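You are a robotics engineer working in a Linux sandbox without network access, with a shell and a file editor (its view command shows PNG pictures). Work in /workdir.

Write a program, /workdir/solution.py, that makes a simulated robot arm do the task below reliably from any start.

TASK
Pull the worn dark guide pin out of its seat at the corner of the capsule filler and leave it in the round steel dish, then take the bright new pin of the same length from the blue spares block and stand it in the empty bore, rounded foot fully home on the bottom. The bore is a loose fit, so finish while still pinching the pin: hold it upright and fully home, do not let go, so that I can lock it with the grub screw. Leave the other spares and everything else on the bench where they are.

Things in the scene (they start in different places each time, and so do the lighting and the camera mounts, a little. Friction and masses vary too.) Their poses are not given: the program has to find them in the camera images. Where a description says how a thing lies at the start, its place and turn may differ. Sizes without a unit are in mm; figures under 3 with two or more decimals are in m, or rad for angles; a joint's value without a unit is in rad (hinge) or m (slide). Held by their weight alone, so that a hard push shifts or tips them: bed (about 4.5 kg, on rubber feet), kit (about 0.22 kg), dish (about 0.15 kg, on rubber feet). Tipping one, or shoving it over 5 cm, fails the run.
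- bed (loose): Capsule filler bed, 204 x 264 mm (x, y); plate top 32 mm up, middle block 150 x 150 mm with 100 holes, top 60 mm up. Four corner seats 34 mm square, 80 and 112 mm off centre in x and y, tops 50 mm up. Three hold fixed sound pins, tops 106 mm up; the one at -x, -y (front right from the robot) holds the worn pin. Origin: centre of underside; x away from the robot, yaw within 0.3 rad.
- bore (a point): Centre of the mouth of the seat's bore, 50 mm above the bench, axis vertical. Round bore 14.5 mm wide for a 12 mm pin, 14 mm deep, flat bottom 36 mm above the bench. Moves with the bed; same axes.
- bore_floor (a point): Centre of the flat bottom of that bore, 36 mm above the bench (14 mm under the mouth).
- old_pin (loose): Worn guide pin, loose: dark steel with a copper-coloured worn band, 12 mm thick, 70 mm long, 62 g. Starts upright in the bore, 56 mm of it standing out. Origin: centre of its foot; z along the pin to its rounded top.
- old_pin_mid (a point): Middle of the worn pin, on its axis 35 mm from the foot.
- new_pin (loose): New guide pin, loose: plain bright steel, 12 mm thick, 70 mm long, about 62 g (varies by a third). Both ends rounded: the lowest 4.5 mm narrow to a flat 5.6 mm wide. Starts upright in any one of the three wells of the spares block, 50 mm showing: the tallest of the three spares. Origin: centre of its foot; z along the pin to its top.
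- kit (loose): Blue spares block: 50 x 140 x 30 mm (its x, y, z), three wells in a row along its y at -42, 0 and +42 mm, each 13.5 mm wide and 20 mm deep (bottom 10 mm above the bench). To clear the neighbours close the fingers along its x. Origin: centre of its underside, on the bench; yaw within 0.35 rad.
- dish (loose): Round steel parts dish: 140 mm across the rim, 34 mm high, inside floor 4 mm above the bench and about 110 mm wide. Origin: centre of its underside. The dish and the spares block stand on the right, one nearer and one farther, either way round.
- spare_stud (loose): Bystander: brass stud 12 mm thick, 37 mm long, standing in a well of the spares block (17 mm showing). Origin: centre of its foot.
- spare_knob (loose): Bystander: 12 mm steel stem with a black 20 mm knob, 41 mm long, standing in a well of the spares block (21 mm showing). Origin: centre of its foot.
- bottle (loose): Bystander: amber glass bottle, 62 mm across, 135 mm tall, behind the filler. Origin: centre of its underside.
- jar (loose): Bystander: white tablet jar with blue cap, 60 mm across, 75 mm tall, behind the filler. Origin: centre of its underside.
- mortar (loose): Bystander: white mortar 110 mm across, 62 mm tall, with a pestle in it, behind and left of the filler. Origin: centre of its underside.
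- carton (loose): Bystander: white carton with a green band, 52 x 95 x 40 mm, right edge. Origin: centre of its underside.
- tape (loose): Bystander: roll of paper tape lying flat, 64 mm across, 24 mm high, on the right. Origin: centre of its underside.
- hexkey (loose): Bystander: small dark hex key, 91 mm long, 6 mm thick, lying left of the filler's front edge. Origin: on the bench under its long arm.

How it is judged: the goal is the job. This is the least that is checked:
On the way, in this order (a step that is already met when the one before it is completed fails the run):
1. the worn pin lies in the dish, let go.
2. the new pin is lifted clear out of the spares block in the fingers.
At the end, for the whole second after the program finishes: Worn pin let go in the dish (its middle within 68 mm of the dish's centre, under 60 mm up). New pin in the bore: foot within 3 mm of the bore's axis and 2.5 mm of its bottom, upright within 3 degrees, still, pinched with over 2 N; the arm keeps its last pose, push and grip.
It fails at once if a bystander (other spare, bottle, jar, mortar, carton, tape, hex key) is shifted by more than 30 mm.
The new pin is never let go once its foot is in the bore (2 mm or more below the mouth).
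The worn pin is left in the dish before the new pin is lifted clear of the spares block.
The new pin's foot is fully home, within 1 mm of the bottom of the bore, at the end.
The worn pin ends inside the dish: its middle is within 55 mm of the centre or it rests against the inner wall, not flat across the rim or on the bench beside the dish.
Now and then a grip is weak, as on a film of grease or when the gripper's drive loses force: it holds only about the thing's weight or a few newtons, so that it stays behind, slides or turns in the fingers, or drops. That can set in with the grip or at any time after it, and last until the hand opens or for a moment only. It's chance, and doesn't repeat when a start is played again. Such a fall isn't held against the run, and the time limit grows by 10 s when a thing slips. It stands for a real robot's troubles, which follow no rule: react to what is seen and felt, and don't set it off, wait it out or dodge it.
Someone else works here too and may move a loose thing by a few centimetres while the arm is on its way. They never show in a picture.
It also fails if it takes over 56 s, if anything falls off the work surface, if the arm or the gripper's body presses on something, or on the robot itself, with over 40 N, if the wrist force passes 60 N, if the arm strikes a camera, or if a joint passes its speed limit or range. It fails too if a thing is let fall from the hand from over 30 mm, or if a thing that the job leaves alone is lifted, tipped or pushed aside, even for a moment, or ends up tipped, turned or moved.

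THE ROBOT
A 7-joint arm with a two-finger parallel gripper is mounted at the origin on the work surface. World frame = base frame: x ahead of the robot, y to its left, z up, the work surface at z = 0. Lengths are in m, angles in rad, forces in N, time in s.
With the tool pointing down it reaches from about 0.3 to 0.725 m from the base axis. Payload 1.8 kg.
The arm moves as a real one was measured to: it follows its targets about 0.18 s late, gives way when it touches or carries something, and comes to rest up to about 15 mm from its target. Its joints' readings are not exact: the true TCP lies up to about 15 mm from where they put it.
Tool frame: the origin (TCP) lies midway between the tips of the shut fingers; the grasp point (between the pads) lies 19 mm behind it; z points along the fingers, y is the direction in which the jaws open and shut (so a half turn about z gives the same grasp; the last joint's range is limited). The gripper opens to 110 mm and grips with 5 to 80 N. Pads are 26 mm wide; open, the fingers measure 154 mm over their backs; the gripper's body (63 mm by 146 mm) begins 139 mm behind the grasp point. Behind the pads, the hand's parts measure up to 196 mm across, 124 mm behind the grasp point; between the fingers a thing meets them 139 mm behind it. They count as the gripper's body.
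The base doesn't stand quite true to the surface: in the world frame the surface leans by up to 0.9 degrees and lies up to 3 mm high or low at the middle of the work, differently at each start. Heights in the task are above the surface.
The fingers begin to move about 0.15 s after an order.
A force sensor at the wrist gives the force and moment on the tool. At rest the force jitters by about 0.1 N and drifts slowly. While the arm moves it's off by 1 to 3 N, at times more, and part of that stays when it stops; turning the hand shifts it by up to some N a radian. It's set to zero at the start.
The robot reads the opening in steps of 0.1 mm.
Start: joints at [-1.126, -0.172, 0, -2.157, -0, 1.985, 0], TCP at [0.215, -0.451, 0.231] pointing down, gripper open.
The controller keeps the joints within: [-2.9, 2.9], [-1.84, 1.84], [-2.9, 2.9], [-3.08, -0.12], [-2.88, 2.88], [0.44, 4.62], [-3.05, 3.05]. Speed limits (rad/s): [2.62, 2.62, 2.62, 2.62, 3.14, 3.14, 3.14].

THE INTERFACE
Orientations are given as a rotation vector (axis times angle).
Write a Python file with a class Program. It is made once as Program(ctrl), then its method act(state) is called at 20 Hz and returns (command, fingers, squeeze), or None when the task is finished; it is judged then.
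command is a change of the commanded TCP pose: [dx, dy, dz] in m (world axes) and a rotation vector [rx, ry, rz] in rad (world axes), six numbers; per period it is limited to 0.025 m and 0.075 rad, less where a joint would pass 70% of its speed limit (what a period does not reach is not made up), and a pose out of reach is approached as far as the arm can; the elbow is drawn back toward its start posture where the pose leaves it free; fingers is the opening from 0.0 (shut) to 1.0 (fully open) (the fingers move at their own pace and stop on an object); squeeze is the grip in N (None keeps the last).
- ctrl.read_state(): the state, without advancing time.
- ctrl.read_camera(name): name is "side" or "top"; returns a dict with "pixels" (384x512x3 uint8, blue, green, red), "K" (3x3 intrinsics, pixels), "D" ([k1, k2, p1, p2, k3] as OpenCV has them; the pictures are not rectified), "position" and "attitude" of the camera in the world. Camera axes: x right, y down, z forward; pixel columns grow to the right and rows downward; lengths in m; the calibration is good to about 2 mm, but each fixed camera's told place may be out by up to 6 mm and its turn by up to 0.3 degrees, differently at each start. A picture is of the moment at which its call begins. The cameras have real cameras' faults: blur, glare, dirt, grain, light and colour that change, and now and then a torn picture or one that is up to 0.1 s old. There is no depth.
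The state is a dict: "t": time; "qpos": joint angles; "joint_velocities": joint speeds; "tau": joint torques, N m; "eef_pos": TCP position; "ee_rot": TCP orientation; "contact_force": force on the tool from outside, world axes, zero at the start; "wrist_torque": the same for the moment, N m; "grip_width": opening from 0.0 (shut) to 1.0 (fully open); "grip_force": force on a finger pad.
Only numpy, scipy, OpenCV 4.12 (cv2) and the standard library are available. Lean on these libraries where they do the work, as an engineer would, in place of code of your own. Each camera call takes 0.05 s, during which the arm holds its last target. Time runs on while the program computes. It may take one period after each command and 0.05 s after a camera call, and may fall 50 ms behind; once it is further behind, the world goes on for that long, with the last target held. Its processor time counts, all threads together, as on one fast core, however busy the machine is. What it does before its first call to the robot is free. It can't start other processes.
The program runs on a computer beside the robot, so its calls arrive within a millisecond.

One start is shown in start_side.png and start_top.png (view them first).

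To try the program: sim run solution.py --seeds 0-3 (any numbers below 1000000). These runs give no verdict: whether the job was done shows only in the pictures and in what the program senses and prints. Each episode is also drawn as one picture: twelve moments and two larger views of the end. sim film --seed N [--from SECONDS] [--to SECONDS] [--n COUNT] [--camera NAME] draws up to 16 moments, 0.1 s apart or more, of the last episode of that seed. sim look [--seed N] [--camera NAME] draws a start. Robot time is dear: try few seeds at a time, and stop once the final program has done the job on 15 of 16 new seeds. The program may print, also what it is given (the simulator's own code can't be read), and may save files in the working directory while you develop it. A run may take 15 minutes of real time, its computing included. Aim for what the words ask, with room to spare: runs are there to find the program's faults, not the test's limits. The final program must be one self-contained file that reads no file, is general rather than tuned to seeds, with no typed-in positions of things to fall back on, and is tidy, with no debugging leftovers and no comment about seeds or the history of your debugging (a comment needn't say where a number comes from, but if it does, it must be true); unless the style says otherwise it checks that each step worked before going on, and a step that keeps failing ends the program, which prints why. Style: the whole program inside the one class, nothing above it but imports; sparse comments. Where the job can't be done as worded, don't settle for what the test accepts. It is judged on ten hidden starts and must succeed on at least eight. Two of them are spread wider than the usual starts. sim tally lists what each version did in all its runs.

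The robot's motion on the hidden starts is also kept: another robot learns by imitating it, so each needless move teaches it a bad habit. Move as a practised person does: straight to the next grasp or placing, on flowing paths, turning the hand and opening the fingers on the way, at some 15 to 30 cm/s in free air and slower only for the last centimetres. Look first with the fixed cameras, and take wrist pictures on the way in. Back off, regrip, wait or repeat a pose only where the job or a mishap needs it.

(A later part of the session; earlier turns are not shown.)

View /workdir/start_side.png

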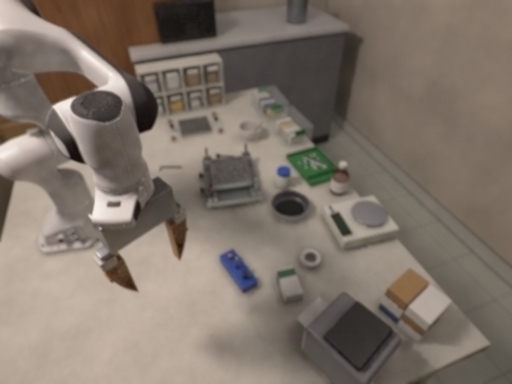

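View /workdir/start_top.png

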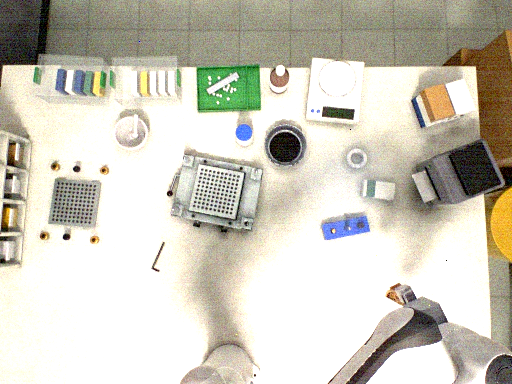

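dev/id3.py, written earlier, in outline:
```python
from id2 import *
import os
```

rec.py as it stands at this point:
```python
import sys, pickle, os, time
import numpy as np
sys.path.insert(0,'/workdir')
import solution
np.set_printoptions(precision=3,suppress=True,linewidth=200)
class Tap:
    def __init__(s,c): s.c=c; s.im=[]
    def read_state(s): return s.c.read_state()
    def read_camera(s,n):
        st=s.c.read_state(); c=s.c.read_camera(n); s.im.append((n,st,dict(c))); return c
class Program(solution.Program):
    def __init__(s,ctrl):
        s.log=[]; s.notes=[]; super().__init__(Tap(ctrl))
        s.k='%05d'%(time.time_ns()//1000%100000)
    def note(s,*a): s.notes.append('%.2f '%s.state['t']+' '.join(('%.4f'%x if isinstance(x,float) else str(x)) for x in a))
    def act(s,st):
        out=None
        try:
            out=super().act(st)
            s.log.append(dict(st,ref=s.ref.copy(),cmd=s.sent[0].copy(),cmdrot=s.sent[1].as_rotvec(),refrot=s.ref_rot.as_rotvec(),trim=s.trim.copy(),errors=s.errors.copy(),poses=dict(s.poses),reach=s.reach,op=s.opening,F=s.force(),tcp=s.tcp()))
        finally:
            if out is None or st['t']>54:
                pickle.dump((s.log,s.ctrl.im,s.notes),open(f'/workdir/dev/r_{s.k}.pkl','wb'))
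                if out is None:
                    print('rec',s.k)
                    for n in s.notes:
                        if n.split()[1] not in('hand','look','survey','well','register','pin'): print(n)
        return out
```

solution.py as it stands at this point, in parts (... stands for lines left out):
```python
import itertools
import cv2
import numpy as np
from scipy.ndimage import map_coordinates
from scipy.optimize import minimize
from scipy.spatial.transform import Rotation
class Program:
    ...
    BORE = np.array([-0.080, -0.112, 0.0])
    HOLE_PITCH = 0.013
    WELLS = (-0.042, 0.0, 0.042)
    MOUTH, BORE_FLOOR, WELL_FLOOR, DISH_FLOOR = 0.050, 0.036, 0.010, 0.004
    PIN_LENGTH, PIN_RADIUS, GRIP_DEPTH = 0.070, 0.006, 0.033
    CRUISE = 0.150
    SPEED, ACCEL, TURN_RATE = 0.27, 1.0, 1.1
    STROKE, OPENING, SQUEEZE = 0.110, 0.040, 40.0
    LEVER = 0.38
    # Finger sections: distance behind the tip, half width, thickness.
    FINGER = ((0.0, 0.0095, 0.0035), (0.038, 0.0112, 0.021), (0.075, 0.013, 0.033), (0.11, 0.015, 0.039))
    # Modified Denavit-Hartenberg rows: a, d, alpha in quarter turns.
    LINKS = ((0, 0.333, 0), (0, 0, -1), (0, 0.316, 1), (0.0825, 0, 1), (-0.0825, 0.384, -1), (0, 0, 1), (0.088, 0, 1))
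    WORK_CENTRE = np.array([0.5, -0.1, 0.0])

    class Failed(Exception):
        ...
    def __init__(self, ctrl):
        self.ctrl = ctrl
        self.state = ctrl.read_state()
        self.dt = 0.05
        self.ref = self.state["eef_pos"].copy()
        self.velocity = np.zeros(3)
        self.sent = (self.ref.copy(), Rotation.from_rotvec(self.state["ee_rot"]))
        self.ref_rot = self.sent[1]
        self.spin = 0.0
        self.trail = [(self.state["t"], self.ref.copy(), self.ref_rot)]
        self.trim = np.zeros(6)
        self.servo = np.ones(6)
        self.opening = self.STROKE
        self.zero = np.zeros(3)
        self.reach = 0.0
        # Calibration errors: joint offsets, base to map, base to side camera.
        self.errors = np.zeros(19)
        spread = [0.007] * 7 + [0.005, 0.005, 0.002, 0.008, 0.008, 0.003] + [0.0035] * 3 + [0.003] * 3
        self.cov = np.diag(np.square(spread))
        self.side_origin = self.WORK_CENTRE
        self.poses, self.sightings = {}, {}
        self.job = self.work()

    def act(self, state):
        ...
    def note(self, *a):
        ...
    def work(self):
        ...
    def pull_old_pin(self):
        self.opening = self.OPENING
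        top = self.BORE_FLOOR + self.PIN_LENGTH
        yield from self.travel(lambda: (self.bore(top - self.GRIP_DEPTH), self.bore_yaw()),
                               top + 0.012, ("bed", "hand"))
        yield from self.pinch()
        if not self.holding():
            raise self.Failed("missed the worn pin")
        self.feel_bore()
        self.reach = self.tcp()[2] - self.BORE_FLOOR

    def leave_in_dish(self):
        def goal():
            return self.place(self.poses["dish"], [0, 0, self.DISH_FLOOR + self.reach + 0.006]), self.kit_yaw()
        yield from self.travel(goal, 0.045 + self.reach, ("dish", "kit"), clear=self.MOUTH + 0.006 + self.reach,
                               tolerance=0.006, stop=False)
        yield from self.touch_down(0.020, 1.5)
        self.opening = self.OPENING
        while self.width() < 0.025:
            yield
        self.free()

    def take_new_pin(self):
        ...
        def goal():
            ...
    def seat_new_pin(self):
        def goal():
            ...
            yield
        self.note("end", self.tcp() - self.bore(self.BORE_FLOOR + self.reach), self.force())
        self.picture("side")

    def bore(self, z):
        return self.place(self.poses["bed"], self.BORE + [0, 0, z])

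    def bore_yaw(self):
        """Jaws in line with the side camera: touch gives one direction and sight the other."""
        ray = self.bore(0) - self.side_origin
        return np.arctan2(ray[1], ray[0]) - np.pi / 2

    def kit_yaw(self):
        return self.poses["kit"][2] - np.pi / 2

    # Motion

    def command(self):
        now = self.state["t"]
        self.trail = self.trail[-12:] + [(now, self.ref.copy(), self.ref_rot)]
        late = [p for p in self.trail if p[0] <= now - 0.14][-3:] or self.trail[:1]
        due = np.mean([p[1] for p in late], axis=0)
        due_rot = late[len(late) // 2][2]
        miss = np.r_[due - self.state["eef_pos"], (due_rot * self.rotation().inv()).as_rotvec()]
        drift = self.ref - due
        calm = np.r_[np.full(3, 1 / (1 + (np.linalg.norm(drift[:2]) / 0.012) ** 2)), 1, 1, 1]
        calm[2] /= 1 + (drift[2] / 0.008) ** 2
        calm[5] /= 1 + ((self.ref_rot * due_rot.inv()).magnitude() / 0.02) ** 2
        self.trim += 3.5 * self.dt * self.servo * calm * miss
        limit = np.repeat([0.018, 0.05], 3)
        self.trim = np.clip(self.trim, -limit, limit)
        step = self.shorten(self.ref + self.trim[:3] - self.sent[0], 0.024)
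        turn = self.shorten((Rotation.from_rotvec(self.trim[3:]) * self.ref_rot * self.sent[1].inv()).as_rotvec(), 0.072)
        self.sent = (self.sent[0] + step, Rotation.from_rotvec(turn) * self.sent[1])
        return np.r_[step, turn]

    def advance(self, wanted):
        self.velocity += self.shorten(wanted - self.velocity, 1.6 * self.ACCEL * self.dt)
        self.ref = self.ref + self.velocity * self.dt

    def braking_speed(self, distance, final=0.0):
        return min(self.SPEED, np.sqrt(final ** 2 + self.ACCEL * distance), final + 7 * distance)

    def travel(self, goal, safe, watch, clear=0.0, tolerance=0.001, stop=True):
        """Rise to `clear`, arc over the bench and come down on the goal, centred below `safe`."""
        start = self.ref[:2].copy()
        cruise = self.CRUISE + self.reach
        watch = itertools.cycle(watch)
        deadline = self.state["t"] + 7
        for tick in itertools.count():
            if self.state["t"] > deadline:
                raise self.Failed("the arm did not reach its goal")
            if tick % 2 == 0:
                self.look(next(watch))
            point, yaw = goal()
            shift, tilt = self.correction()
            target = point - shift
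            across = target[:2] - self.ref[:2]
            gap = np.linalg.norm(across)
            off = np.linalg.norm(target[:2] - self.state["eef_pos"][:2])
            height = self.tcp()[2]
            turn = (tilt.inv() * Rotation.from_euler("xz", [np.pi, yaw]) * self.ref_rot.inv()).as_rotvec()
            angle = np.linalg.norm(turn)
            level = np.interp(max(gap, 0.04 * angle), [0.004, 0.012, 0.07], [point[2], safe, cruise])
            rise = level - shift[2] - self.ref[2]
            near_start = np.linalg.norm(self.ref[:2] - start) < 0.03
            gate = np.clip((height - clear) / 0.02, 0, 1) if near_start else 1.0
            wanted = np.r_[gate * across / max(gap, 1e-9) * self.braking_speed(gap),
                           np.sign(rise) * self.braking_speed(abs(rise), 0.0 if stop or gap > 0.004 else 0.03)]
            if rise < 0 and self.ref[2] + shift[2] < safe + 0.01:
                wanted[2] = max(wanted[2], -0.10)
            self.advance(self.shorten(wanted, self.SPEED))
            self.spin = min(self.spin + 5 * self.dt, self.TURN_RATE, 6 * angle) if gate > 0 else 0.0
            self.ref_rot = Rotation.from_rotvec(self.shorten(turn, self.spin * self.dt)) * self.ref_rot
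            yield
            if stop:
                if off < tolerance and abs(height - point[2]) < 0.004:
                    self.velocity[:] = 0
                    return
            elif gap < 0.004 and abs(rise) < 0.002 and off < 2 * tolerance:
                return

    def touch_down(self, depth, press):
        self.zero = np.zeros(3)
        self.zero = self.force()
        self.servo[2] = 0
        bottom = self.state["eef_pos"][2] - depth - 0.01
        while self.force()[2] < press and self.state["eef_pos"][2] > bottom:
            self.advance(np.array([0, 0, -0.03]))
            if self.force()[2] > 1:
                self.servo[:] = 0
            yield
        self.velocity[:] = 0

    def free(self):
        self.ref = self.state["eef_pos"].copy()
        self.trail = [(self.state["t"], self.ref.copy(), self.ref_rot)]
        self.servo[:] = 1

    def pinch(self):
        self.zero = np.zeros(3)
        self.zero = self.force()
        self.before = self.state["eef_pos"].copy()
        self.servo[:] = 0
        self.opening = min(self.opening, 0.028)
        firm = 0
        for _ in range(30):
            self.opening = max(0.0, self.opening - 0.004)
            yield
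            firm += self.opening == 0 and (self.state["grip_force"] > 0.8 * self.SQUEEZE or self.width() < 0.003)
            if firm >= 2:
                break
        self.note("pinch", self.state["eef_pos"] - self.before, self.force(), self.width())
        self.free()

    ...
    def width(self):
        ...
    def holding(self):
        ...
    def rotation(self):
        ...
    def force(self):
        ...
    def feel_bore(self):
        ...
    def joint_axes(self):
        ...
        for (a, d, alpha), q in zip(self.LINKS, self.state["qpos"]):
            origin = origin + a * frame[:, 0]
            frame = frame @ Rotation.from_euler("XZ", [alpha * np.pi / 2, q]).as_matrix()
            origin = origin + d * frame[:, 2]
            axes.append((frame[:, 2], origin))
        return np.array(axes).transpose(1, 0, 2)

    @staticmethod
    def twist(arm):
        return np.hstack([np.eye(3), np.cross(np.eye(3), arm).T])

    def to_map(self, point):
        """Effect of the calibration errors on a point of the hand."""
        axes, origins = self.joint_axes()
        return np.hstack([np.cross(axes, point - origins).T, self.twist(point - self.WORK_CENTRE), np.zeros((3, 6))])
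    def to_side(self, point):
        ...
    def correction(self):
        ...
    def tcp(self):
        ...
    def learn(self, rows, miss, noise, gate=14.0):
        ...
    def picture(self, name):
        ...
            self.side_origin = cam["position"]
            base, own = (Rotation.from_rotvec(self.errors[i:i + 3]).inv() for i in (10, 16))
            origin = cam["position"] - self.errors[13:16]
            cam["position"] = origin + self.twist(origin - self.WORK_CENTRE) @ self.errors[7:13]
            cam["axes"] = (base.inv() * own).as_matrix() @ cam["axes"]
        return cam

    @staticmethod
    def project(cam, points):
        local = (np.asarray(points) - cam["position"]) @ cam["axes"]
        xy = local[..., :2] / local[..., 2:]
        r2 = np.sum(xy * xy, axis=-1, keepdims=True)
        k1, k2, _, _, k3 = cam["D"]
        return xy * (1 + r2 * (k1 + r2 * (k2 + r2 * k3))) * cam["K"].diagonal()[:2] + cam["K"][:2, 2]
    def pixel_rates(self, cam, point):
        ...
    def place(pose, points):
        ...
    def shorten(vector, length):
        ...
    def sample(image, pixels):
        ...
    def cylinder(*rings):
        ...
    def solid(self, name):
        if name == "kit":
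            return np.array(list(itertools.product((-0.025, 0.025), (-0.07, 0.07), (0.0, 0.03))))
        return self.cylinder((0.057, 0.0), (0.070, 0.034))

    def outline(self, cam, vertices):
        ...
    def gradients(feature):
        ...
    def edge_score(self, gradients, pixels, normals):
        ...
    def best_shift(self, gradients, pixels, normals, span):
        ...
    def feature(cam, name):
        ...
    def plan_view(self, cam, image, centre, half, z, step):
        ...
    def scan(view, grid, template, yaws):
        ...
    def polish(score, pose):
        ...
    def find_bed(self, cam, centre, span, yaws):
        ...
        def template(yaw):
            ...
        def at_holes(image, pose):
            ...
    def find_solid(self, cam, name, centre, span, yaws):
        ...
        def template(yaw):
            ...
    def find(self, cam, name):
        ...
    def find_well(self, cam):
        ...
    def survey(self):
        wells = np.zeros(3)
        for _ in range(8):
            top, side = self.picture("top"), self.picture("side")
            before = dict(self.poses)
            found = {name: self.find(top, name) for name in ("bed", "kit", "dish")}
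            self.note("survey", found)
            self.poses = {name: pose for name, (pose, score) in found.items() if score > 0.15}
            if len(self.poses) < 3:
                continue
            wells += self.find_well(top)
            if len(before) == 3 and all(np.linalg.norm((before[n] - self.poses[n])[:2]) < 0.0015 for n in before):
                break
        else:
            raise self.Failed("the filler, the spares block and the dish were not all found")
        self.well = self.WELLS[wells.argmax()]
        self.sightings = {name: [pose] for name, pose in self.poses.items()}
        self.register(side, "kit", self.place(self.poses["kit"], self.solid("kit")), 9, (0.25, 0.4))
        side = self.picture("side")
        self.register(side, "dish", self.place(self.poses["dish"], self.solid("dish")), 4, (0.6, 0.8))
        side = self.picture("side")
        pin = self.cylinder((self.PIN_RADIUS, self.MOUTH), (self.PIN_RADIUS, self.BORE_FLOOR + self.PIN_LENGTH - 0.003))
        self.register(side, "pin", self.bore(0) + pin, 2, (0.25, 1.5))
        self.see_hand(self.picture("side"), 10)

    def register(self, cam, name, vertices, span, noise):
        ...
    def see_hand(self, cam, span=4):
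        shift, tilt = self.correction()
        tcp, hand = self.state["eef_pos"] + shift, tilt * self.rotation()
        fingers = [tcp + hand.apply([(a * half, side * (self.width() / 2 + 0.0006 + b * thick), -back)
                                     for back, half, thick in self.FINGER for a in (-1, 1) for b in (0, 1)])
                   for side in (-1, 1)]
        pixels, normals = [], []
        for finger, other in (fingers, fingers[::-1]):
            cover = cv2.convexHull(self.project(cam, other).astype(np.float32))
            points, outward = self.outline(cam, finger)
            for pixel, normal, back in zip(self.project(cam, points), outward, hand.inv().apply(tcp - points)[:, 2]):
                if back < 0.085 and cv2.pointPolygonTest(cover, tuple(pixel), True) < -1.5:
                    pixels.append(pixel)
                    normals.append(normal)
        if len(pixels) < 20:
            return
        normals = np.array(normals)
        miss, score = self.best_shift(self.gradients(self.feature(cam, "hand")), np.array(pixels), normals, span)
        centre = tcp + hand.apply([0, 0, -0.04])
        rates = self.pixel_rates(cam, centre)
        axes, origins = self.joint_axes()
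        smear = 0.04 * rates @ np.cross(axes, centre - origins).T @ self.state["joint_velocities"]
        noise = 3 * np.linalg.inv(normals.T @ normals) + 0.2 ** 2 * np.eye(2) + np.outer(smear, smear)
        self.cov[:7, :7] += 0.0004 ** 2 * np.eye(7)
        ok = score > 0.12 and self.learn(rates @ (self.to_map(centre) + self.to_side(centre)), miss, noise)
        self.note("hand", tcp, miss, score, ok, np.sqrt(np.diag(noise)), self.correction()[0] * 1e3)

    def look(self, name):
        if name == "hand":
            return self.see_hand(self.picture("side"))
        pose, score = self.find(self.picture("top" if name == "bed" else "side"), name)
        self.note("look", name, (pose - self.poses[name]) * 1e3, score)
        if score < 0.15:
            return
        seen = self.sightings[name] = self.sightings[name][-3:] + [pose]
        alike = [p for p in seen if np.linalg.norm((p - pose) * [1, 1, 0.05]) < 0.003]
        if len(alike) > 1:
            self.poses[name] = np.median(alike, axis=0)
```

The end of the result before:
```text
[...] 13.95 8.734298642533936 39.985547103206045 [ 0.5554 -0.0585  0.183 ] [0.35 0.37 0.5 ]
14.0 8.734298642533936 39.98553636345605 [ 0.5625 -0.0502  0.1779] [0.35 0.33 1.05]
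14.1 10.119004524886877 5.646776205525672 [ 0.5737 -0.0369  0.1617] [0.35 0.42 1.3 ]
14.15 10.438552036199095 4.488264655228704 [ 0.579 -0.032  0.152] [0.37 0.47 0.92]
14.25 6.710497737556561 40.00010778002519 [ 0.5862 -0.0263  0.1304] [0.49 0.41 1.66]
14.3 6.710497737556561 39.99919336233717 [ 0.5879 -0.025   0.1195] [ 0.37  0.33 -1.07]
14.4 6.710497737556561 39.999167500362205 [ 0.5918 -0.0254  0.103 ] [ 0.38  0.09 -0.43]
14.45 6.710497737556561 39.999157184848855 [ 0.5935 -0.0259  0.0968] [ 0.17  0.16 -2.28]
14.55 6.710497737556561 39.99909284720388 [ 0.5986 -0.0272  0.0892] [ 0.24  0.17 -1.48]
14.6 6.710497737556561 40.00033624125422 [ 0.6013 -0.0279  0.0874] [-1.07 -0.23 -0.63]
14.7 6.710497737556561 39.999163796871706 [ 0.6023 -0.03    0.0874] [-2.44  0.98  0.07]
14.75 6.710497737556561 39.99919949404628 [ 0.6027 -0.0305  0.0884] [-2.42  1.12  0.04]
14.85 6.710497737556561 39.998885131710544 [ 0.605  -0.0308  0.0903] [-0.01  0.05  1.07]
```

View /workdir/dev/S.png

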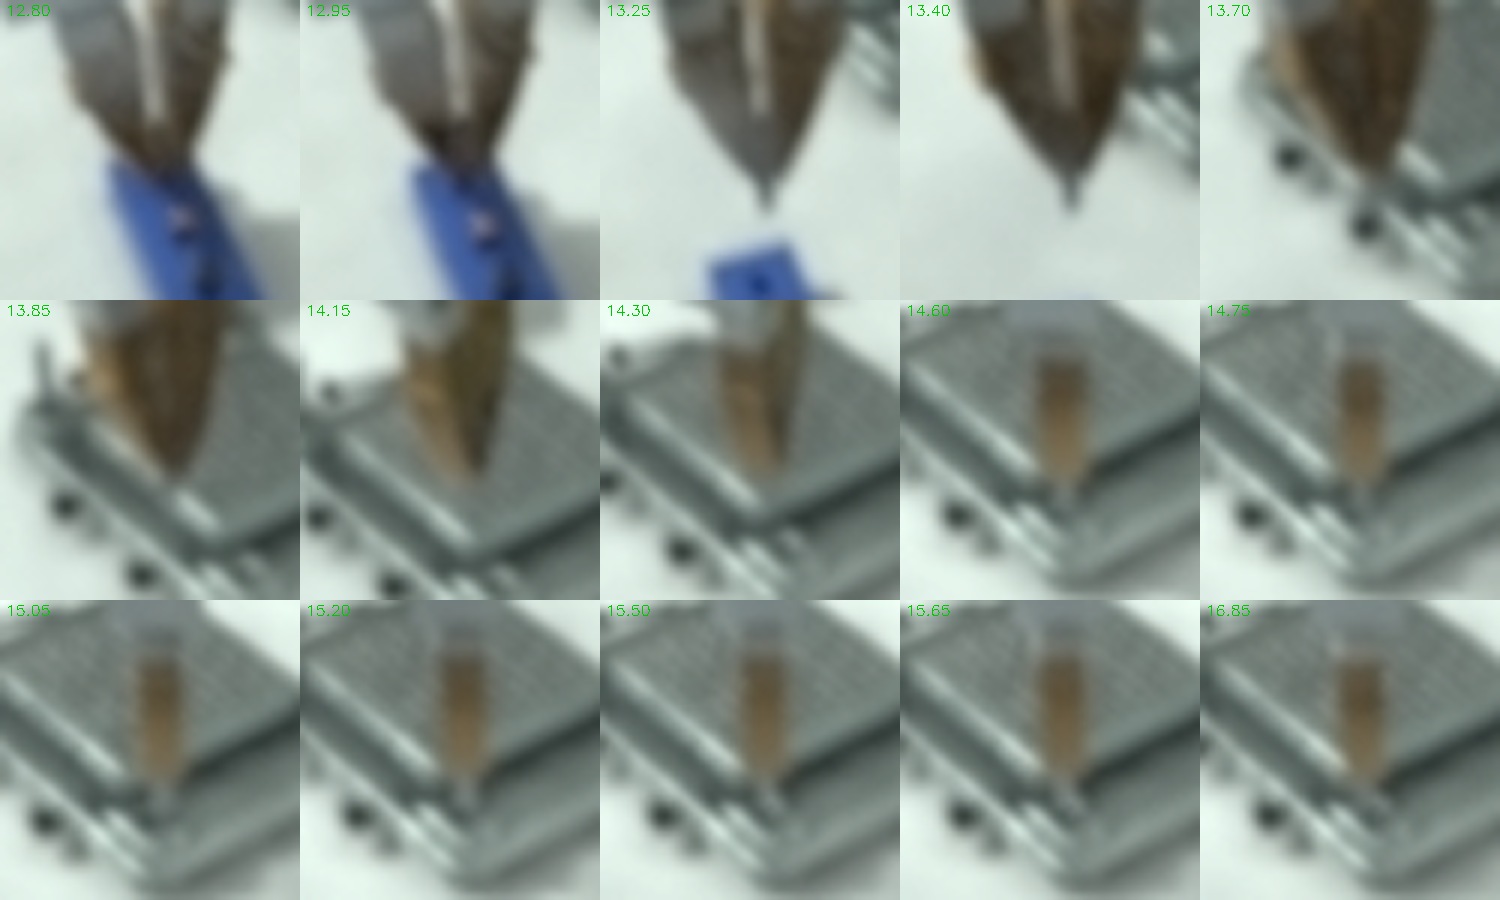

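```bash
cd /workdir/dev; cat > armsim.py <<'E'
from id3 import *
Kq=np.array([40,30,50,25,35,25,10.]);Kd=np.array([4,6,5,5,3,2,1.])
class Arm:
    def __init__(s,seed):
        s.rng=r=np.random.default_rng(seed)
        s.q0=np.array([-1.126,-0.172,0,-2.157,0,1.985,0]);s.q=s.q0.copy();s.qd=s.q.copy();s.f=s.q.copy();s.v=np.zeros(7);s.t=0;s.hist=[(-1,s.q.copy())]
        s.fr=np.array([.9,1.15,1.05,1.1,.9,.45,.52])*r.uniform(.75,1.25,7); s.bias=r.normal(size=7)*np.array([.2,.4,.2,.4,.1,.1,.05])-[0,.3,0,.3,0,0,0]
        s.k=0
    def pose(s,q):
        A,O,F=fk(q);return O[-1]+.348*F[:,2],R.from_matrix(F)
    def read_state(s):
        p,r=s.pose(s.q)
        return dict(t=s.t,qpos=s.q.copy(),joint_velocities=s.v+s.rng.normal(size=7)*.003,eef_pos=p,ee_rot=r.as_rotvec(),contact_force=np.zeros(3),wrist_torque=np.zeros(3),grip_width=.08,grip_force=40.)
    def cmd(s,c):
        p,r=s.pose(s.qd); q=ikstep(s.qd,s.q0,p+c[:3],R.from_rotvec(c[3:])*r,.043)
        k=np.max(abs(q-s.qd)/(np.array([2.62]*4+[3.14]*3)*.035))
        if k>1: print('lost',s.t,k)
        s.qd=s.qd+(q-s.qd)/max(1,k); s.hist.append((s.t+.06,s.qd.copy())); s.run()
    def run(s):
        dt=.005;A,O,F=fk(s.q);J=jac(s.q,O[-1]+.107*F[:,2]);a,b=J[:3].T@J[:3],J[3:].T@J[3:]
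        K=np.diag(Kq)+400*a+15*b;D=np.diag(Kd+[.3,.3,.3,.8,.7,.5,.4])+37*a+2*b;M=mass(s.q)+np.diag([.1,.1,.1,.1,.2,.1,.03]);H=M+dt*D
        for i in range(10):
            tg=[h[1] for h in s.hist[-5:] if h[0]<=s.t+1e-9][-1]; s.f+=(tg-s.f)*.22
            rhs=M@s.v+dt*(K@(s.f-s.q)-s.bias); v=s.v.copy()
            for it in range(12):
                for j in range(7):
                    x=rhs[j]-H[j]@v+H[j,j]*v[j]; v[j]=np.sign(x)*max(abs(x)-dt*s.fr[j],0)/H[j,j]
            s.v=v;s.q=s.q+dt*v;s.t+=dt
if __name__=='__main__':
    log=next(runs());a=Arm(0);p,r=a.pose(a.q);E=[];E2=[];T=[]
    for l in log:
        while a.t<l['t']-.03:a.run()
        s=a.read_state();E.append(s['eef_pos']-l['cmd']);E2.append(l['eef_pos']-l['cmd']);T.append(l['t'])
        p,r=a.pose(a.qd);a.cmd(np.r_[l['cmd']-p,(R.from_rotvec(l['cmdrot'])*r.inv()).as_rotvec()])
    plot([('sim',T,np.clip(E,-.02,.02)),('real',T,np.clip(E2,-.02,.02))],'T.png',H=300)
E
time python3 armsim.py
```

View /workdir/dev/T.png

```text

real	0m6.445s
user	0m5.352s
sys	0m0.188s
```

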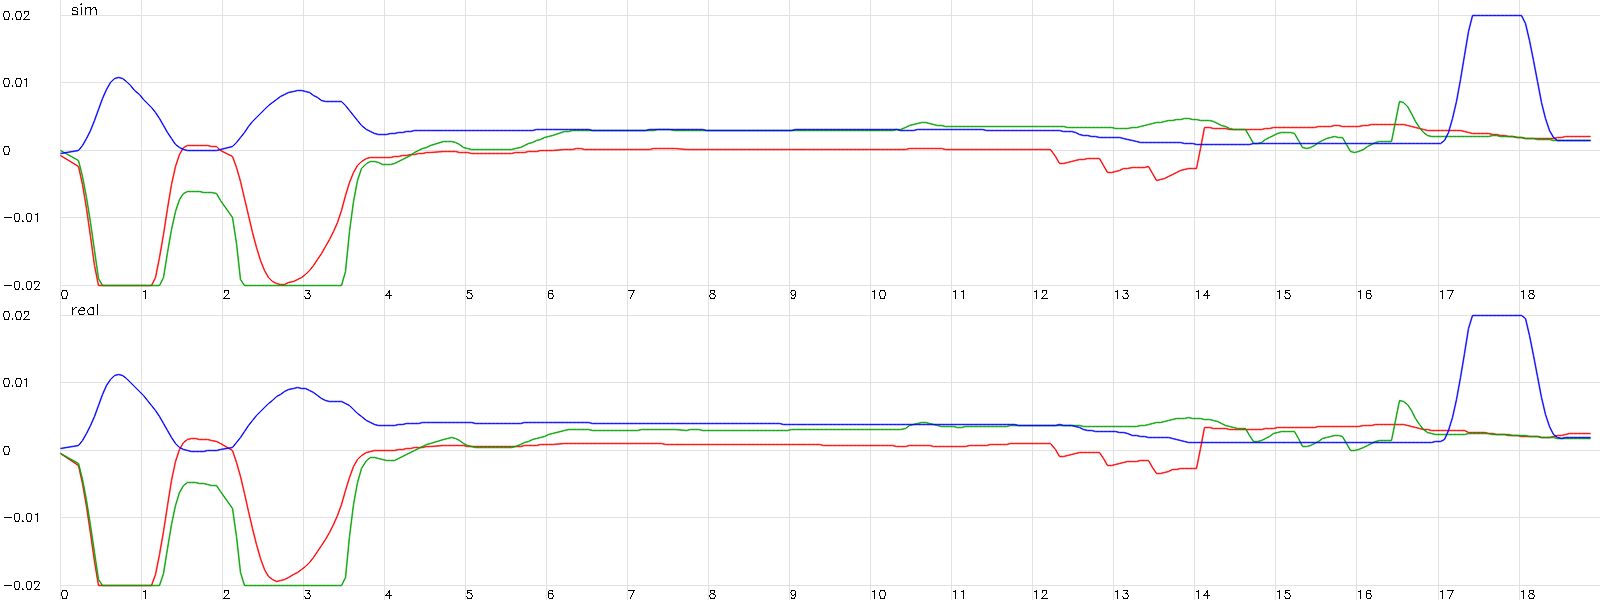

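```bash
cd /workdir; cp solution.py dev/v1.py; python3 - <<'E'
s=open('solution.py').read()
a=s.index('    def command(self):'); b=s.index('    def touch_down(')
s=s[:a]+'''    def command(self):
        """Step toward the reference pose, with the joints' friction and damping fed forward."""
        G = self.G
        now, tcp = self.state["t"], self.state["eef_pos"]
        self.trail = self.trail[-12:] + [np.r_[now, self.ref, self.ref_turn]]
        times, *columns = np.transpose(self.trail)
        due = np.array([np.interp(now - G["lag"], times, column) for column in columns])
        miss = self.servo * np.r_[due[:3] - tcp, (self.attitude(due[3:]) * self.rotation().inv()).as_rotvec()]
        jac, flange = self.jacobian(tcp), self.jacobian(tcp - self.rotation().apply([0, 0, self.HAND_LENGTH]))
        inverse = np.linalg.pinv(jac)
        stiffness = np.diag(self.JOINT_STIFFNESS) + flange.T * self.FLANGE_STIFFNESS @ flange
        damping = np.diag(self.JOINT_DAMPING) + flange.T * self.FLANGE_DAMPING @ flange
        twist = np.r_[self.velocity, self.spin]
        speeds = inverse @ twist
        elbow = self.state["joint_velocities"] - inverse @ jac @ self.state["joint_velocities"]
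        heading = np.tanh((speeds + elbow + G["lam"] * inverse @ miss) / G["v0"])
        torque = G["fr"] * self.FRICTION * heading + damping @ speeds + G["m"] * flange[:3].T @ flange[:3] @ inverse[:, :3] @ self.accel
        ahead = jac @ np.linalg.solve(stiffness, torque) - G["tau"] * twist + G["kp"] * np.r_[self.shorten(miss[:3], 0.006), self.shorten(miss[3:], 0.02)]
        self.ahead += G["lp"] * (ahead - self.ahead)
        calm = 1 / (1 + (np.linalg.norm(self.velocity) / G["calm"]) ** 2)
        self.trim += G["ki"] * self.dt * calm * np.r_[self.shorten(miss[:3], 0.002), self.shorten(miss[3:], 0.01)]
        self.trim = np.r_[self.shorten(self.trim[:3], 0.012), self.shorten(self.trim[3:], 0.05)]
        offset = self.ahead + self.trim
        turn = Rotation.from_rotvec(offset[3:]) * self.attitude(self.ref_turn) * self.sent[1].inv()
        step = np.r_[self.ref + offset[:3] - self.sent[0], turn.as_rotvec()]
        step /= max(1, np.linalg.norm(step[:3]) / 0.0245, np.linalg.norm(step[3:]) / 0.073, np.abs(inverse @ step).max() / 0.08)
        self.sent = (self.sent[0] + step[:3], Rotation.from_rotvec(step[3:]) * self.sent[1])
        return step

    @staticmethod
    def attitude(turn):
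        """The hand's orientation for a turn away from pointing straight down."""
        return Rotation.from_rotvec(turn) * Rotation.from_rotvec([np.pi, 0, 0])

    def advance(self, wanted):
        self.accel = self.shorten((wanted - self.velocity) / max(self.dt, self.G["soft"]), self.G["amax"])
        self.velocity = self.velocity + self.accel * self.dt
        self.ref = self.ref + self.velocity * self.dt

    def braking_speed(self, distance, final=0.0):
        return min(self.SPEED, np.sqrt(final ** 2 + self.G["brake"] * distance), final + self.G["k"] * distance)

    def travel(self, goal, safe, watch, clear=0.0, tolerance=0.001, stop=True):
        """Rise to `clear`, arc over the bench and come down on the goal, centred below `safe`."""
        start, first_height = self.ref[:2].copy(), self.tcp()[2]
        cruise = self.CRUISE + self.reach
        watch = itertools.cycle(watch)
        deadline = self.state["t"] + 7
        for tick in itertools.count():
            if self.state["t"] > deadline:
                raise self.Failed("the arm did not reach its goal")
            if tick % 2 == 0:
                self.look(next(watch))
            point, yaw = goal()
            shift, tilt = self.correction()
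            target = point - shift
            across = target[:2] - self.ref[:2]
            gap = np.linalg.norm(across)
            off = np.linalg.norm(target[:2] - self.state["eef_pos"][:2])
            height = self.tcp()[2]
            turn = (tilt.inv() * Rotation.from_euler("z", yaw)).as_rotvec() - self.ref_turn
            whole = max(np.linalg.norm(target[:2] - start), 0.08)
            level = np.interp(gap, [0.004, 0.012, 0.07, whole], [point[2], safe, cruise, max(cruise, first_height)])
            rise = level - shift[2] - self.ref[2]
            near_start = np.linalg.norm(self.ref[:2] - start) < 0.03
            gate = np.clip((height - clear) / 0.02, 0, 1) if near_start else 1.0
            wanted = np.r_[gate * across / max(gap, 1e-9) * self.braking_speed(gap),
                           np.sign(rise) * self.braking_speed(abs(rise), 0.0 if stop or gap > 0.004 else 0.03)]
            if rise < 0:
                wanted[2] = max(wanted[2], -np.sqrt(self.G["slow"] ** 2 + self.G["brake"] * max(0, self.ref[2] + shift[2] - safe)))
            self.advance(self.shorten(wanted, self.SPEED))
            self.spin += self.shorten(gate * self.shorten(5 * turn, self.TURN_RATE) - self.spin, 4 * self.dt)
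            self.ref_turn = self.ref_turn + self.spin * self.dt
            yield
            if stop:
                if off < tolerance and abs(height - point[2]) < 0.004:
                    self.velocity[:] = self.spin[:] = self.accel[:] = 0
                    return
            elif gap < 0.004 and abs(rise) < 0.002 and off < 2 * tolerance:
                return

'''+s[b:]
s=s.replace('''        self.ref_rot = self.sent[1]
        self.spin = 0.0
        self.trail = [(self.state["t"], self.ref.copy(), self.ref_rot)]
''','''        self.ref_turn = (self.sent[1] * self.attitude(np.zeros(3)).inv()).as_rotvec()
        self.spin, self.accel, self.ahead = np.zeros(3), np.zeros(3), np.zeros(6)
        self.trail = []
''').replace('self.trail = [(self.state["t"], self.ref.copy(), self.ref_rot)]','self.trail = []')
s=s.replace('''    LEVER = 0.38
''','''    LEVER, HAND_LENGTH = 0.38, 0.241
    JOINT_STIFFNESS, JOINT_DAMPING = (40, 30, 50, 25, 35, 25, 10), (4, 6, 5, 5.5, 3.5, 2.5, 1.4)
    FLANGE_STIFFNESS, FLANGE_DAMPING = np.repeat([400, 15], 3), np.repeat([37, 2], 3)
    FRICTION = np.array([0.9, 1.15, 1.05, 1.1, 0.9, 0.45, 0.5])
    G = dict(lag=0.14, lam=5, v0=0.03, fr=0.8, m=3.0, tau=0.08, kp=0.3, lp=0.8, calm=0.15, ki=2.0, soft=0.05, amax=1.4, brake=0.8, k=6, slow=0.08)
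''')
s=s.replace('''    @staticmethod
    def twist(''','''    def jacobian(self, point):
        axes, origins = self.joint_axes()
        return np.hstack([np.cross(axes, point - origins), axes]).T

    @staticmethod
    def twist(''')
open('solution.py','w').write(s)
E
cd dev; cat > tune.py <<'E'
import sys; sys.path.insert(0,'/workdir')
from armsim import *
import solution
from multiprocessing import Pool
class P(solution.Program):
    def look(s,n): s.ctrl.run()
    def work(s):
        r=s.ctrl.rng; s.res=[]
        b=np.array([r.uniform(.4,.6),r.uniform(-.1,.08)]); d=np.array([r.uniform(.38,.48),r.uniform(-.35,-.17)]); k=np.array([r.uniform(.55,.66),r.uniform(-.33,-.17)])
        if r.random()<.5:d,k=k,d
        for p,z,safe,reach,clear,wt in((b,.07,.118,0,0,.5),(d,.04,.08,.034,.09,.1),(k,.045,.092,0,.08,1),(b,.072,.10,.035,.07,1)):
            s.reach=reach;t0=s.state['t'];E=[];n=0
            tg=np.r_[p,z]
            for _ in s.travel(lambda:(tg,-.15),safe,('x',),clear=clear,tolerance=0):
                st=s.state; E.append(np.r_[st['t']-t0,st['eef_pos']-tg,(s.rotation()*s.attitude([0,0,-.15]).inv()).as_rotvec()])
                if abs(E[-1][3])<.004 and np.hypot(*E[-1][1:3])<.02 or n: n+=1
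                if n>5:break
                yield
            E=np.array(E); h=np.hypot(E[:,1],E[:,2]); low=(E[:,3]<safe-z-.01)&(h<.05)
            s.res.append((wt,E[-6,0],h[low].max()*1e3,np.sqrt(np.mean(h[-8:]**2))*1e3,np.degrees(np.hypot(E[-3,4],E[-3,5]))))
            s.velocity[:]=0;s.accel[:]=0;s.spin[:]=0;s.free()
            for i in range(4):yield
def run(a):
    G,seed=a; P.G=G; A=Arm(seed);p=P(A);L=[]
    while True:
        st=A.read_state();o=p.act(st)
        if o is None:break
        A.cmd(o[0]);L.append((st['t'],st['eef_pos'],p.ref.copy(),p.sent[0].copy()))
    return np.array(p.res) if len(p.res)==4 else np.ones((4,5))*9,L
def cost(rs,L):
    r=np.vstack(rs);w=r[:,0]
    m=np.r_[r[:,1].mean(),np.average(r[:,2],weights=w),np.sqrt(np.average(r[:,3]**2,weights=w)),np.average(r[:,4],weights=w)]
    jerk=np.mean([np.linalg.norm(np.diff(np.gradient(np.array([x[1] for x in l]),[x[0] for x in l],axis=0),2,axis=0),axis=1).mean() for l in L])
    return m@[1.2,.15,1,.7]+jerk*40,np.r_[m,jerk]
if __name__=='__main__':
    G=dict(solution.Program.G); rng=np.random.default_rng(0)
    with Pool(4) as pool:
        def ev(G):
            o=pool.map(run,[(G,s) for s in range(8)]); return cost([x[0] for x in o],[x[1] for x in o])
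        best,m=ev(G);print(best,m,flush=True)
        for it in range(int(sys.argv[1])):
            H={k:round(v*np.exp(rng.normal()*.3*(rng.random()<.3)),3) for k,v in G.items()};H['lp']=min(H['lp'],1);H['fr']=min(H['fr'],1)
            c,m=ev(H)
            if c<best: best,G=c,H;print(it,round(c,3),m,{k:float(v) for k,v in G.items()},flush=True)
E
time OMP_NUM_THREADS=1 python3 tune.py 110 | grep -v lost
```

```text
6.251049159167603 [2.447 2.511 1.82  0.206 0.024]
4 5.798 [2.741 2.035 1.182 0.158 0.023] {'lag': 0.14, 'lam': 5.115, 'v0': 0.029, 'fr': 0.8, 'm': 3.0, 'tau': 0.059, 'kp': 0.3, 'lp': 0.8, 'calm': 0.15, 'ki': 2.0, 'soft': 0.05, 'amax': 1.565, 'brake': 0.8, 'k': 3.391, 'slow': 0.063}
14 5.765 [2.702 2.121 1.161 0.157 0.023] {'lag': 0.14, 'lam': 5.115, 'v0': 0.028, 'fr': 0.8, 'm': 3.0, 'tau': 0.059, 'kp': 0.286, 'lp': 0.8, 'calm': 0.15, 'ki': 2.0, 'soft': 0.05, 'amax': 2.352, 'brake': 0.8, 'k': 3.391, 'slow': 0.063}
16 5.735 [2.63  2.231 1.186 0.149 0.024] {'lag': 0.14, 'lam': 5.115, 'v0': 0.028, 'fr': 0.8, 'm': 3.0, 'tau': 0.059, 'kp': 0.286, 'lp': 0.721, 'calm': 0.15, 'ki': 2.087, 'soft': 0.041, 'amax': 2.352, 'brake': 0.8, 'k': 3.391, 'slow': 0.072}
22 5.734 [2.633 2.228 1.195 0.112 0.024] {'lag': 0.14, 'lam': 7.902, 'v0': 0.028, 'fr': 0.8, 'm': 2.697, 'tau': 0.059, 'kp': 0.286, 'lp': 0.721, 'calm': 0.15, 'ki': 2.921, 'soft': 0.041, 'amax': 2.352, 'brake': 0.834, 'k': 3.391, 'slow': 0.072}
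30 5.592 [2.889 1.792 0.964 0.119 0.02 ] {'lag': 0.151, 'lam': 7.902, 'v0': 0.024, 'fr': 0.8, 'm': 2.697, 'tau': 0.088, 'kp': 0.362, 'lp': 0.721, 'calm': 0.179, 'ki': 2.921, 'soft': 0.041, 'amax': 2.352, 'brake': 0.834, 'k': 2.943, 'slow': 0.061}
32 5.534 [2.898 1.714 0.932 0.108 0.02 ] {'lag': 0.151, 'lam': 8.032, 'v0': 0.024, 'fr': 0.8, 'm': 2.697, 'tau': 0.088, 'kp': 0.362, 'lp': 0.855, 'calm': 0.179, 'ki': 2.621, 'soft': 0.041, 'amax': 2.352, 'brake': 0.668, 'k': 2.943, 'slow': 0.061}
33 5.513 [2.878 1.764 0.875 0.102 0.021] {'lag': 0.151, 'lam': 8.032, 'v0': 0.024, 'fr': 0.8, 'm': 2.622, 'tau': 0.062, 'kp': 0.288, 'lp': 0.775, 'calm': 0.179, 'ki': 2.507, 'soft': 0.041, 'amax': 2.352, 'brake': 0.668, 'k': 2.943, 'slow': 0.066}
52 5.43 [2.855 1.762 0.829 0.083 0.021] {'lag': 0.151, 'lam': 8.032, 'v0': 0.017, 'fr': 0.8, 'm': 2.813, 'tau': 0.062, 'kp': 0.288, 'lp': 0.775, 'calm': 0.167, 'ki': 2.507, 'soft': 0.041, 'amax': 2.352, 'brake': 0.668, 'k': 2.943, 'slow': 0.066}
63 5.418 [2.838 1.727 0.845 0.09  0.021] {'lag': 0.125, 'lam': 8.032, 'v0': 0.017, 'fr': 0.8, 'm': 2.813, 'tau': 0.056, 'kp': 0.288, 'lp': 0.775, 'calm': 0.167, 'ki': 2.507, 'soft': 0.05, 'amax': 1.478, 'brake': 0.668, 'k': 2.943, 'slow': 0.066}
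73 5.387 [2.87  1.617 0.841 0.09  0.02 ] {'lag': 0.125, 'lam': 7.552, 'v0': 0.017, 'fr': 0.8, 'm': 2.813, 'tau': 0.056, 'kp': 0.274, 'lp': 0.775, 'calm': 0.167, 'ki': 2.507, 'soft': 0.038, 'amax': 1.112, 'brake': 0.668, 'k': 2.943, 'slow': 0.066}
78 5.37 [2.858 1.822 0.79  0.102 0.02 ] {'lag': 0.125, 'lam': 7.552, 'v0': 0.017, 'fr': 0.972, 'm': 2.813, 'tau': 0.056, 'kp': 0.232, 'lp': 0.831, 'calm': 0.143, 'ki': 2.507, 'soft': 0.038, 'amax': 1.112, 'brake': 0.668, 'k': 2.943, 'slow': 0.066}
93 5.367 [2.864 1.72  0.802 0.106 0.02 ] {'lag': 0.125, 'lam': 6.049, 'v0': 0.021, 'fr': 0.972, 'm': 2.813, 'tau': 0.056, 'kp': 0.232, 'lp': 0.831, 'calm': 0.143, 'ki': 2.507, 'soft': 0.038, 'amax': 1.112, 'brake': 0.668, 'k': 2.943, 'slow': 0.066}
94 5.343 [2.861 1.668 0.789 0.104 0.02 ] {'lag': 0.125, 'lam': 6.049, 'v0': 0.021, 'fr': 0.972, 'm': 2.813, 'tau': 0.056, 'kp': 0.232, 'lp': 0.831, 'calm': 0.143, 'ki': 2.719, 'soft': 0.038, 'amax': 1.112, 'brake': 0.668, 'k': 2.943, 'slow': 0.066}

real	10m10.005s
user	36m47.351s
sys	0m0.559s
```

```bash
cd /workdir; python3 - <<'E'
s=open('solution.py').read()
import re
s=re.sub(r'    G = dict.*\n','    G = dict(lag=0.13, lam=7, v0=0.02, fr=0.88, m=2.8, tau=0.06, kp=0.27, lp=0.8, calm=0.16, ki=2.6, soft=0.05, amax=1.2, brake=0.7, k=3.8, slow=0.07)\n',s)
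s=s.replace('''    def braking_speed(self, distance, final=0.0):
        return min(self.SPEED, np.sqrt(final ** 2 + self.G["brake"] * distance), final + self.G["k"] * distance)''','''    def braking_speed(self, distance, rate, final=0.0):
        return min(self.SPEED, np.sqrt(final ** 2 + self.G["brake"] * distance), final + rate * distance)''')
s=s.replace('self.braking_speed(gap)','self.braking_speed(gap, 4)').replace('self.braking_speed(abs(rise), 0.0 if','self.braking_speed(abs(rise), 6, 0.0 if')
s=s.replace('''            elif gap < 0.004 and abs(rise) < 0.002 and off < 2 * tolerance:''','''            elif gap < 0.004 and rise > -0.002 and off < 2 * tolerance:''')
s=s.replace('''    def bore_yaw(self):
        """Jaws in line with the side camera: touch gives one direction and sight the other."""
        ray = self.bore(0) - self.side_origin
        return np.arctan2(ray[1], ray[0]) - np.pi / 2

    def kit_yaw(self):
        return self.poses["kit"][2] - np.pi / 2
''','''    def bore_yaw(self):
        """Jaws in line with the side camera: touch gives one direction and sight the other."""
        ray = self.bore(0) - self.side_origin
        return np.arctan2(ray[1], ray[0]) - np.pi / 2

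    def kit_yaw(self):
        ray = self.poses["kit"] - self.side_origin
        return np.arctan2(ray[1], ray[0]) - np.pi / 2
''')
s=s.replace('0.110, 0.040, 40.0','0.110, 0.034, 40.0').replace("self.opening = self.OPENING\n        top = self.BORE_FLOOR","self.opening = 0.044\n        top = self.BORE_FLOOR")
s=s.replace('''        self.register(side, "dish", self.place(self.poses["dish"], self.solid("dish")), 4, (0.6, 0.8))
        side = self.picture("side")
''','''        self.bias = {"dish": self.find(side, "dish")[0] - self.poses["dish"]}
''')
s=s.replace('''        self.note("look", name''','''        pose = pose - self.bias.get(name, 0)
        self.note("look", name''')
s=s.replace('return self.cylinder((0.057, 0.0), (0.070, 0.034))','return self.cylinder((0.070, 0.034))')
s=s.replace('True) < -1.5:','True) < 0.2:').replace('+ 0.2 ** 2 * np.eye(2) +','+ np.diag([0.2, 0.8]) ** 2 +').replace('0.0004 ** 2','0.0002 ** 2')
s=s.replace('''            if tick % 2 == 0:
                self.look(next(watch))''','''            if tick % 2 == 0:
                name = next(watch)
                if name != "hand" or np.linalg.norm(self.ref[:2] - start) > 0.04:
                    self.look(name)''')
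s=s.replace('''        self.velocity[:] = 0

    def free''','''        self.velocity[:] = self.accel[:] = 0

    def free''').replace('''        self.servo[2] = 0
''','''        self.servo[2] = self.spin[:] = 0
''').replace('self.zero = self.force()\n        self.servo[2]','self.zero = self.force()\n        self.note("td", self.tcp(), self.bore(0))\n        self.servo[2]')
s=s.replace("while self.force()[2] < press and","while (self.force()[2] < press or self.state['eef_pos'][2] - self.ref[2] < 0.006) and")
open('solution.py','w').write(s)
E
cat > rec2.py <<'E'
import sys; sys.path.insert(0,'/workdir')
import rec, numpy as np
class Program(rec.Program):
    def work(s):
        yield from super().work()
        if s.tcp()[2]-s.BORE_FLOOR-s.reach>.007: return
        aim=s.bore(0)-s.correction()[0]; s.servo[:]=0
        p0=s.ref.copy(); p0[2]+=.003
        for ax in (s.rotation().apply([1,0,0]),s.rotation().apply([0,1,0])):
            w=[]
            for sg in(1,-1):
                for i in range(70):
                    p0=p0+sg*ax*.0008; s.ref=p0.copy(); yield
                    if -s.force()@ax*sg>2.5 and i>10: break
                for i in range(3): yield
                w.append((s.state['eef_pos']-aim)@ax*1e3)
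                p0=p0-sg*ax*.008
            s.note('walls',np.array(w),np.mean(w),ax)
E
sim run rec2.py --seeds 2-4
```

```text
seed 2: stopped at 0.35 s: the program stopped with an error, or used up its computing time (0.35 s)
  peaks (forces smoothed over 0.04 s; joint_speed as a share of its limit): {'wrist_N': 0.09, 'joint_speed': 0.0}
  printed:
    Traceback (most recent call last):
      File "/workdir/rec.py", line 20, in act
        s.log.append(dict(st,ref=s.ref.copy(),cmd=s.sent[0].copy(),cmdrot=s.sent[1].as_rotvec(),refrot=s.ref_rot.as_rotvec(),trim=s.trim.copy(),errors=s.errors.copy(),poses=dict(s.poses),reach=s.reach,op=s.opening,F=s.force(),tcp=s.tcp()))
                                                                                                       ^^^^^^^^^
    AttributeError: 'Program' object has no attribute 'ref_rot'
seed 3: stopped at 0.35 s: the program stopped with an error, or used up its computing time (0.35 s)
  peaks (forces smoothed over 0.04 s; joint_speed as a share of its limit): {'wrist_N': 0.07, 'joint_speed': 0.0}
  printed:
    Traceback (most recent call last):
      File "/workdir/rec.py", line 20, in act
        s.log.append(dict(st,ref=s.ref.copy(),cmd=s.sent[0].copy(),cmdrot=s.sent[1].as_rotvec(),refrot=s.ref_rot.as_rotvec(),trim=s.trim.copy(),errors=s.errors.copy(),poses=dict(s.poses),reach=s.reach,op=s.opening,F=s.force(),tcp=s.tcp()))
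                                                                                                       ^^^^^^^^^
    AttributeError: 'Program' object has no attribute 'ref_rot'
seed 4: stopped at 0.41 s: the program stopped with an error, or used up its computing time (0.41 s, 0.06 s of it while the program computed)
  peaks (forces smoothed over 0.04 s; joint_speed as a share of its limit): {'wrist_N': 0.07, 'joint_speed': 0.0}
  printed:
    Traceback (most recent call last):
      File "/workdir/rec.py", line 20, in act
        s.log.append(dict(st,ref=s.ref.copy(),cmd=s.sent[0].copy(),cmdrot=s.sent[1].as_rotvec(),refrot=s.ref_rot.as_rotvec(),trim=s.trim.copy(),errors=s.errors.copy(),poses=dict(s.poses),reach=s.reach,op=s.opening,F=s.force(),tcp=s.tcp()))
                                                                                                       ^^^^^^^^^
    AttributeError: 'Program' object has no attribute 'ref_rot'
3 run
```

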